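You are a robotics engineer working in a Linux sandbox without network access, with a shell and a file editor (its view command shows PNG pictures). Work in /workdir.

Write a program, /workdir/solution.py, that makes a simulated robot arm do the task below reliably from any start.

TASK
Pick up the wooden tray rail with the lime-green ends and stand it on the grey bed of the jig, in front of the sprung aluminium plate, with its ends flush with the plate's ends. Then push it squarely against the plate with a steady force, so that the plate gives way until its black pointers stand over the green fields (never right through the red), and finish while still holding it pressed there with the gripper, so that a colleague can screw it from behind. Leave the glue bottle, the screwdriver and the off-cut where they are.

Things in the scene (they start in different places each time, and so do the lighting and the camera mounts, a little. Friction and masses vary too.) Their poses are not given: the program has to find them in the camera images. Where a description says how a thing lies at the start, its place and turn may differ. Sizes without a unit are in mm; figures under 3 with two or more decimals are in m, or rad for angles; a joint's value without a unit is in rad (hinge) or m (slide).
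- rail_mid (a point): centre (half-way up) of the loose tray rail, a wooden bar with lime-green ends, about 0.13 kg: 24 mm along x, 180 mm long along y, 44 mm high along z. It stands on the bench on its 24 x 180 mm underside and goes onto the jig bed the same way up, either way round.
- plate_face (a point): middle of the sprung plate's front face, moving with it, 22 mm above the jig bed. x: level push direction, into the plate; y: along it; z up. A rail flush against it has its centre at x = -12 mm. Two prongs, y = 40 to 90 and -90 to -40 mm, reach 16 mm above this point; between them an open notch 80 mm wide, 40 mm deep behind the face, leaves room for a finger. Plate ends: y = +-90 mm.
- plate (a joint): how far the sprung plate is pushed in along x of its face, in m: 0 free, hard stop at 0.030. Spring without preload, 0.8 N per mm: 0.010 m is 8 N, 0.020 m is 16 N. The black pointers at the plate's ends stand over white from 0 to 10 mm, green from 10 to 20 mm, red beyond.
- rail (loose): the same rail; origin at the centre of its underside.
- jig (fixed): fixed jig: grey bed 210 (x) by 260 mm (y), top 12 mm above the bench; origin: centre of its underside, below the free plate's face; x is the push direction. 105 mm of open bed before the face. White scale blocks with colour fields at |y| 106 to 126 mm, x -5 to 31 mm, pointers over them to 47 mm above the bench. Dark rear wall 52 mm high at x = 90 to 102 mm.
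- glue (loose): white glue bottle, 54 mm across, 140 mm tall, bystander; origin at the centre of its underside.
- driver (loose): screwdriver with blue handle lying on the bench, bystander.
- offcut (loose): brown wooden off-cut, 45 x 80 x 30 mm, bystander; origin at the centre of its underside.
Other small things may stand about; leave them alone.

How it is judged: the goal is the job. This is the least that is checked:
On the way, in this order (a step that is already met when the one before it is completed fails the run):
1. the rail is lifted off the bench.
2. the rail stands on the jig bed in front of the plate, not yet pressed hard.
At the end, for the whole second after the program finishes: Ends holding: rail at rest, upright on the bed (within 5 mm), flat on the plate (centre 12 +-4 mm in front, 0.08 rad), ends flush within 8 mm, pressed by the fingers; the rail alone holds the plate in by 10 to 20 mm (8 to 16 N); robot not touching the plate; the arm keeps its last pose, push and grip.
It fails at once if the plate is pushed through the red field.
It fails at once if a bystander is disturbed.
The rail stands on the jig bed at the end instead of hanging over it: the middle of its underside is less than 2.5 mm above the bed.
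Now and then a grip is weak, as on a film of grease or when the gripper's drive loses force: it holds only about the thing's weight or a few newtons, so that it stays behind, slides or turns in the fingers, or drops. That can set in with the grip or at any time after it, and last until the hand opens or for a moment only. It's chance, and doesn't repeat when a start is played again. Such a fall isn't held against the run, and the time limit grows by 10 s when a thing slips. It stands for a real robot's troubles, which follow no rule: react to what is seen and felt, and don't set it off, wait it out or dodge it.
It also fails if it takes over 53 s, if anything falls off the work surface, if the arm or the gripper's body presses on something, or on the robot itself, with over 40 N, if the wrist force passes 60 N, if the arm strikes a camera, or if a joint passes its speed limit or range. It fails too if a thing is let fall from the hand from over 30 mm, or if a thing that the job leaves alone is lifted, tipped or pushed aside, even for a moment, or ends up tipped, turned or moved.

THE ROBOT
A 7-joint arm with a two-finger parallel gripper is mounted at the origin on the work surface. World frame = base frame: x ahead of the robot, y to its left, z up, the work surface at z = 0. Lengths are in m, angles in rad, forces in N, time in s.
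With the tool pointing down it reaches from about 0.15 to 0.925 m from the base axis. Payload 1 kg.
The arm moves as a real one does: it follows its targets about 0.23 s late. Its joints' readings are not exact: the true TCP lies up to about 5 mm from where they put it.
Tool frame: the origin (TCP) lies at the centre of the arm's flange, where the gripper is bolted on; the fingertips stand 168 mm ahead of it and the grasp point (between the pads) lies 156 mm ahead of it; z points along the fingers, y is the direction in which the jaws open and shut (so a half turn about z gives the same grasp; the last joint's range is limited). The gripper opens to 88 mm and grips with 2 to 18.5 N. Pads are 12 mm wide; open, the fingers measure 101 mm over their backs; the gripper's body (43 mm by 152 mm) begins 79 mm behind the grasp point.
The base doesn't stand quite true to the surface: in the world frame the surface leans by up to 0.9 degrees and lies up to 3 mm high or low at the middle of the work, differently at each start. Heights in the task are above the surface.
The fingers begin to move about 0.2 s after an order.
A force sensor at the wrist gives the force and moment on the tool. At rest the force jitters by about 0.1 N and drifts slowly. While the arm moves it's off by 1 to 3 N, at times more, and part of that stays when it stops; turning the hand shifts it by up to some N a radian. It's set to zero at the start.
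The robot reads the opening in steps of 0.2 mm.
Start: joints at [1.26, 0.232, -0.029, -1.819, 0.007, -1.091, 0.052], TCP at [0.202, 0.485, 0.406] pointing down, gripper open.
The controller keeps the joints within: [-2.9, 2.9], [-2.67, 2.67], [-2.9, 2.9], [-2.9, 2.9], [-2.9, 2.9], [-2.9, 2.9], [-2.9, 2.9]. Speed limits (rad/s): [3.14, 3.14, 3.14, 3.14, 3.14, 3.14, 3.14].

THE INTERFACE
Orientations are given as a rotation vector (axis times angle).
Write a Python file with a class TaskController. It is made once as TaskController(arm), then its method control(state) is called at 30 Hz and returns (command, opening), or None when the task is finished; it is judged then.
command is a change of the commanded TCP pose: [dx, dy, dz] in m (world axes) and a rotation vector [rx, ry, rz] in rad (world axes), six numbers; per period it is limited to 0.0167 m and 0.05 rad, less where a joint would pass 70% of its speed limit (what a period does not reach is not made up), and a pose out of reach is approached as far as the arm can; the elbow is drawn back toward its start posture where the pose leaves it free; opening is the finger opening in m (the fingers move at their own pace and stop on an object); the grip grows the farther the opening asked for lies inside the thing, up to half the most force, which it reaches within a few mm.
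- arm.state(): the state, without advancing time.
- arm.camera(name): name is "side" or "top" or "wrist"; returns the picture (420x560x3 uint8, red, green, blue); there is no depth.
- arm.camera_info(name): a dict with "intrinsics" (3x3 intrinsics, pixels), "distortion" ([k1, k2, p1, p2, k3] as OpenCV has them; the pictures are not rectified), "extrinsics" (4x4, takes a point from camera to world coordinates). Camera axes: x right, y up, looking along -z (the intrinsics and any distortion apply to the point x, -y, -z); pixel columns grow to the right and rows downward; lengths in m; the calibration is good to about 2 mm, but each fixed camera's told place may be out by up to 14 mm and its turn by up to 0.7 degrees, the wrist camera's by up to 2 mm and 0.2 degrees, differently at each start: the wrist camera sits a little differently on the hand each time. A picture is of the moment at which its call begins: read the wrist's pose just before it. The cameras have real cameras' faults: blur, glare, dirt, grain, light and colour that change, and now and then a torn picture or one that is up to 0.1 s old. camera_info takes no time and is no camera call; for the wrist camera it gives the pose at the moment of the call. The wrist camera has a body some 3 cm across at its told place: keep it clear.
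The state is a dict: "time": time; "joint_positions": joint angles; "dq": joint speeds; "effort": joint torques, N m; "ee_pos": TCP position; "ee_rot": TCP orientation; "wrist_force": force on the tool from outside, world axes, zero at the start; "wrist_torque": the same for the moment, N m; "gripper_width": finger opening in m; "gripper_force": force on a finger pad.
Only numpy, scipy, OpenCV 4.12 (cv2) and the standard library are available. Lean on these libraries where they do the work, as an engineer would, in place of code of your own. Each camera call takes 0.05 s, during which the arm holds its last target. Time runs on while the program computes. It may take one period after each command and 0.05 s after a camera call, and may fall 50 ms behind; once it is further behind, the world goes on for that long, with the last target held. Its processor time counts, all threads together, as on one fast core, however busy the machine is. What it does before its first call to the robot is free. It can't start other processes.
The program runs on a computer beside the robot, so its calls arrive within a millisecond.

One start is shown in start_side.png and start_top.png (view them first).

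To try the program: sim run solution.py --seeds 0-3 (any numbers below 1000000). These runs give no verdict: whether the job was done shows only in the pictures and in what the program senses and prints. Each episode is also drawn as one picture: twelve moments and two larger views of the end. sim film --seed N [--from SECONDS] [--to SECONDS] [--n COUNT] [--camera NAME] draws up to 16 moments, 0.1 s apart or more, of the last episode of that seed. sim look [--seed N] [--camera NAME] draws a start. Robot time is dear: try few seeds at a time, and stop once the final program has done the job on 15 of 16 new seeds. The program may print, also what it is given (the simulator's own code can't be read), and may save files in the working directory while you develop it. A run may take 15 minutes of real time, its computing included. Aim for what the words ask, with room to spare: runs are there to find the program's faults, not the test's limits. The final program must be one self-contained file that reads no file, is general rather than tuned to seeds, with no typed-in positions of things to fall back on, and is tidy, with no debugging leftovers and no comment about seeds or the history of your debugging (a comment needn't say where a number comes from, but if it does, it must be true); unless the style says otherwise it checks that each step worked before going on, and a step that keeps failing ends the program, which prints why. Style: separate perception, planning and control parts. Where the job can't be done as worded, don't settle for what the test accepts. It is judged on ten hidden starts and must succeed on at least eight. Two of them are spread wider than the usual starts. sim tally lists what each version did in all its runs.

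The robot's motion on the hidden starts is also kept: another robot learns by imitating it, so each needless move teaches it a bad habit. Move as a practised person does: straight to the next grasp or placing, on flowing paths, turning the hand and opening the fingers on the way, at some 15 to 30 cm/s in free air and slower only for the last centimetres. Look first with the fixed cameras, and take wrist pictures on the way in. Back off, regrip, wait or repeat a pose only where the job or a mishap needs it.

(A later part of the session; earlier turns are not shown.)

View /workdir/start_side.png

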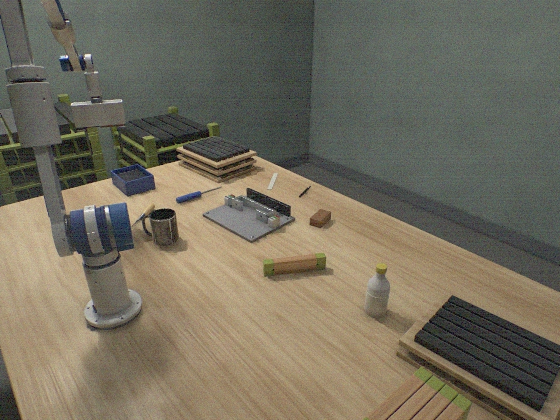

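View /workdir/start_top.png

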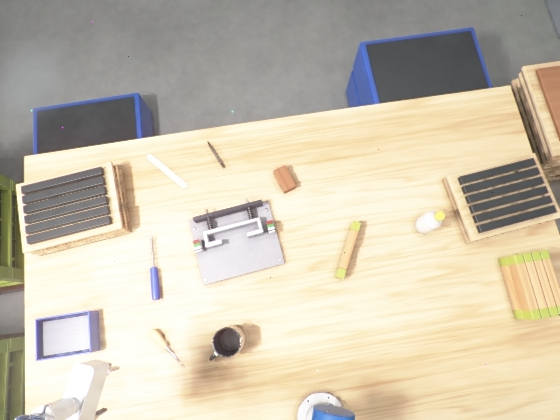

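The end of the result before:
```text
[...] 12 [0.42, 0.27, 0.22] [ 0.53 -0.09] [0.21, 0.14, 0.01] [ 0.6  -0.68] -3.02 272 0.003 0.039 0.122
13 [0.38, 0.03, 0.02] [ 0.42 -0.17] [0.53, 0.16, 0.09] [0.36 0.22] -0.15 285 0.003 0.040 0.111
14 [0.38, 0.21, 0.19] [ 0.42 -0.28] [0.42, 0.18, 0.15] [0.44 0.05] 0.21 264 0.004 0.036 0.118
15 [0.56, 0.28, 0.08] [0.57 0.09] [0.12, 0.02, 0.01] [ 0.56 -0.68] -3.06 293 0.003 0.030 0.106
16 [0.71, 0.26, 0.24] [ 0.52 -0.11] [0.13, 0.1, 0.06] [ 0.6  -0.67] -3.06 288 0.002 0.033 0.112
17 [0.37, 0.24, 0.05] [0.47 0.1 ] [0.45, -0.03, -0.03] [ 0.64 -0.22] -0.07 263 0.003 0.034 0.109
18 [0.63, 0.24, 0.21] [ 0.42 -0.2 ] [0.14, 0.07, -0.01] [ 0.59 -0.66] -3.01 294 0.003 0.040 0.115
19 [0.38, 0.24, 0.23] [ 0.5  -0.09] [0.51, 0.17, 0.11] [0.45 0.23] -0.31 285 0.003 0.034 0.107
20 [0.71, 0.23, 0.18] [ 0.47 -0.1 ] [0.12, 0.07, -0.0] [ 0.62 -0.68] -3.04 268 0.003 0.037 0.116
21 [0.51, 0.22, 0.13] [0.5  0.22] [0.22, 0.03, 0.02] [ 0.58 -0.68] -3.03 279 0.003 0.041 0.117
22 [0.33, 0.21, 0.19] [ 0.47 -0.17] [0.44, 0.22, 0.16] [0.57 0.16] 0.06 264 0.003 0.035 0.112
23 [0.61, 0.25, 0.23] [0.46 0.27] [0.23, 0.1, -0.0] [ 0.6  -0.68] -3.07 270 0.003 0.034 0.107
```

```bash
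cd /workdir; python3 - <<'E'
s=open('dev/part1.py').read()
s=s[:s.index('def best_fit')]
s=s.replace('''10, 3)
            for flip in (0, np.pi)]''','''6, 8)
            for flip in (0, np.pi)]''')
s+='''def stands_alone(view, rail):
    """False for a rail of a stack, which has more lime ends right beside its own."""
    lanes = 0.025 * np.array([0, -4, -3, -2, -1, 1, 2, 3, 4])
    stations = np.array([-1, -0.5, 0.5, 1]) * CAP_SPACING / 2
    pixels = view.project(apply(rail, [[(x, y, RAIL_HEIGHT / 2) for y in stations] for x in lanes]))
    green = view.sample(pixels)[0][..., 2]
    stripes = np.minimum(green[:, 0] - green[:, 1], green[:, 3] - green[:, 2])
    hull = cv2.convexHull(view.project(apply(rail, corners(RAIL_BOX))).astype(np.float32))
    beside = np.array([cv2.pointPolygonTest(hull, lane[1], True) < -1.5 for lane in pixels])
    return np.sum(stripes[beside] > 0.55 * stripes[0]) < 2


ON_BENCH = (0.02, 0.02, 0.008, 0.008, 0.008, 0.1)


def find_rail(views):
    """Pose of the loose, upright rail on which the fixed cameras agree best, or None."""
    fits = [[refine(view, RAIL, pose, ON_BENCH) for pose in guess_rails(view)] for view in views]
    fits = [[fit for fit in found if stands_alone(view, fit.pose)] for view, found in zip(views, fits)]

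    def support(fit):
        return sum(max((other.score for other in found
                        if np.linalg.norm(other.pose[:2, 3] - fit.pose[:2, 3]) < 0.07
                        and abs(wrap(yaw_of(other.pose) - yaw_of(fit.pose), np.pi)) < 0.2), default=0)
                   for found in fits if all(other is not fit for other in found)) + fit.score

    best = max((fit for found in fits for fit in found), key=support, default=None)
    return best.pose if best and support(best) > 0.38 else None


def find_jig(views):
    """Pose of the jig from the first of the fixed cameras that shows it, or None."""
    for view in views:
        for guess in guess_jigs(view):
            fit = refine(view, JIG, search(view, JIG, guess, 0.02, (-0.05, 0, 0.05)), ON_BENCH)
            if fit.score > 0.38 and fit.count > 150:
                return fit.pose
    return None
'''
open('dev/part1.py','w').write(s)
E
cat > dev/t2.py <<'E'
from t1 import *
import os
I=pickle.load(open('data/probe1.pkl','rb'));out=[]
for s in range(72):
    vs=[];ims=[]
    for cam in('top','side'):
        i=I[cam][0]
        if not os.path.exists(f'looks/{cam}_{s}.png'): continue
        im=cv2.undistort(cv2.imread(f'looks/{cam}_{s}.png'),i['intrinsics'],i['distortion']);ims.append(im)
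        vs.append(View(im[...,::-1].copy(),i['intrinsics'],i['extrinsics']))
    v=vs[0];im=ims[0];t=time.time();r=find_rail(vs);j=find_jig(vs);t=time.time()-t
    f=sorted([refine(v,RAIL,p,ON_BENCH) for p in guess_rails(v)],key=lambda f:-f.score)
    print(s,[round(float(x.score),2) for x in f if stands_alone(v,x.pose)][:3],r is not None,j is not None,round(t,2),end=' | ')
    if r is not None: draw(im,v,RAIL,r,(255,0,0))
    if j is not None: draw(im,v,JIG,j,(0,0,255))
    out.append(im[160:340,140:440])
cv2.imwrite(f'm0.png',cv2.resize(np.vstack([np.hstack(out[k*6:k*6+6]) for k in range(12)]),None,fx=.8,fy=.8,interpolation=cv2.INTER_AREA))
E
OPENBLAS_NUM_THREADS=1 python3 dev/t2.py; python3 -c "
import cv2;cv2.imwrite('m0.jpg',cv2.imread('m0.png'))"
```

View /workdir/m0.jpg

```text
0 [0.45, 0.27, 0.15] True True 0.15 | 1 [0.49, 0.25, 0.18] True True 0.12 | 2 [0.54, 0.28, 0.06] True True 0.14 | 3 [0.59, 0.29, 0.19] True True 0.12 | 4 [0.49, 0.26, 0.25] True True 0.13 | 5 [0.6, 0.26, 0.24] True True 0.11 | 6 [0.61, 0.32, 0.27] True True 0.14 | 7 [0.54, 0.09, 0.07] True True 0.15 | 8 [0.66, 0.25, 0.22] True True 0.12 | 9 [0.33, 0.17, 0.13] True True 0.17 | 10 [0.56, 0.42, 0.27] True True 0.14 | 11 [0.37, 0.13, 0.1] True True 0.21 | 12 [0.56, 0.11, 0.07] True True 0.14 | 13 [0.65, 0.38, 0.22] True True 0.14 | 14 [0.53, 0.28, 0.18] True True 0.12 | 15 [0.59, 0.25, 0.25] True True 0.14 | 16 [0.54, 0.22, 0.14] True True 0.13 | 17 [0.53, 0.3, 0.18] True True 0.11 | 18 [0.23, 0.16, 0.13] True True 0.14 | 19 [0.58, 0.19, 0.18] True True 0.19 | 20 [0.49, 0.32, 0.21] True True 0.13 | 21 [0.53, 0.26, 0.17] True True 0.12 | 22 [0.47, 0.12, 0.08] True True 0.11 | 23 [0.48, 0.26, 0.18] True True 0.14 | 24 [0.58, 0.31, 0.11] True True 0.07 | 25 [0.58, 0.25, 0.18] True True 0.08 | 26 [0.6, 0.41, 0.21] True True 0.08 | 27 [0.6, 0.36, 0.17] True True 0.1 | 28 [0.44, 0.09, 0.08] True True 0.09 | 29 [0.51, 0.26, 0.05] True True 0.09 | 30 [0.51, 0.32, 0.06] True True 0.1 | 31 [0.45, 0.31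, 0.29] True True 0.08 | 32 [0.6, 0.33, 0.25] True True 0.09 | 33 [0.6, 0.24, 0.09] True False 0.44 | 34 [0.63, 0.22, 0.15] True True 0.1 | 35 [0.54, 0.23, 0.09] True True 0.1 | 36 [0.54, 0.25, 0.2] True True 0.08 | 37 [0.49, 0.22, 0.11] True True 0.07 | 38 [0.54, 0.21, 0.17] True True 0.08 | 39 [0.37, 0.31, 0.3] False True 0.08 | 40 [0.6, 0.29, 0.17] True True 0.1 | 41 [0.32, 0.21, 0.2] False True 0.08 | 42 [0.56, 0.29, 0.28] True True 0.08 | 43 [0.57, 0.24, 0.1] True True 0.12 | 44 [0.43, 0.16, 0.15] True True 0.08 | 45 [0.38, 0.2, 0.19] True True 0.09 | 46 [0.62, 0.32, 0.29] True True 0.08 | 47 [0.31, 0.12, 0.02] False True 0.1 | 48 [0.53, 0.29, 0.13] True True 0.08 | 49 [0.54, 0.2, 0.12] True True 0.1 | 50 [0.58, 0.21, 0.12] True False 0.42 | 51 [0.61, 0.35, 0.23] True True 0.12 | 52 [0.52, 0.18, 0.11] True True 0.18 | 53 [0.56, 0.2, 0.19] True True 0.13 | 54 [0.51, 0.1, 0.06] True True 0.11 | 55 [0.53, 0.36, 0.02] True True 0.09 | 56 [0.26, 0.22, 0.11] False True 0.11 | 57 [0.59, 0.27, 0.23] True True 0.11 | 58 [0.54, 0.16, 0.15] True True 0.1 | 59 [0.45, 0.11, 0.09] True True 0.09 | 60 [0.5, 0.15, 0.14] True True 0.14 | 61 [0.45, 0.24, 0.09] True True 0.07 | 62 [0.56, 0.35, 0.15] True True 0.1 | 63 [0.55, 0.33, 0.25] True True 0.08 | 64 [0.5, 0.22, 0.21] True True 0.09 | 65 [0.58, 0.21, 0.2] True True 0.1 | 66 [0.55, 0.25, 0.06] True True 0.09 | 67 [0.51, 0.08, 0.07] True True 0.1 | 68 [0.66, 0.23, 0.16] True True 0.08 | 69 [0.54, 0.31, 0.25] True True 0.08 | 70 [0.56, 0.14, 0.13] True True 0.08 | 71 [0.43, 0.14, 0.08] True True 0.07 |
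```

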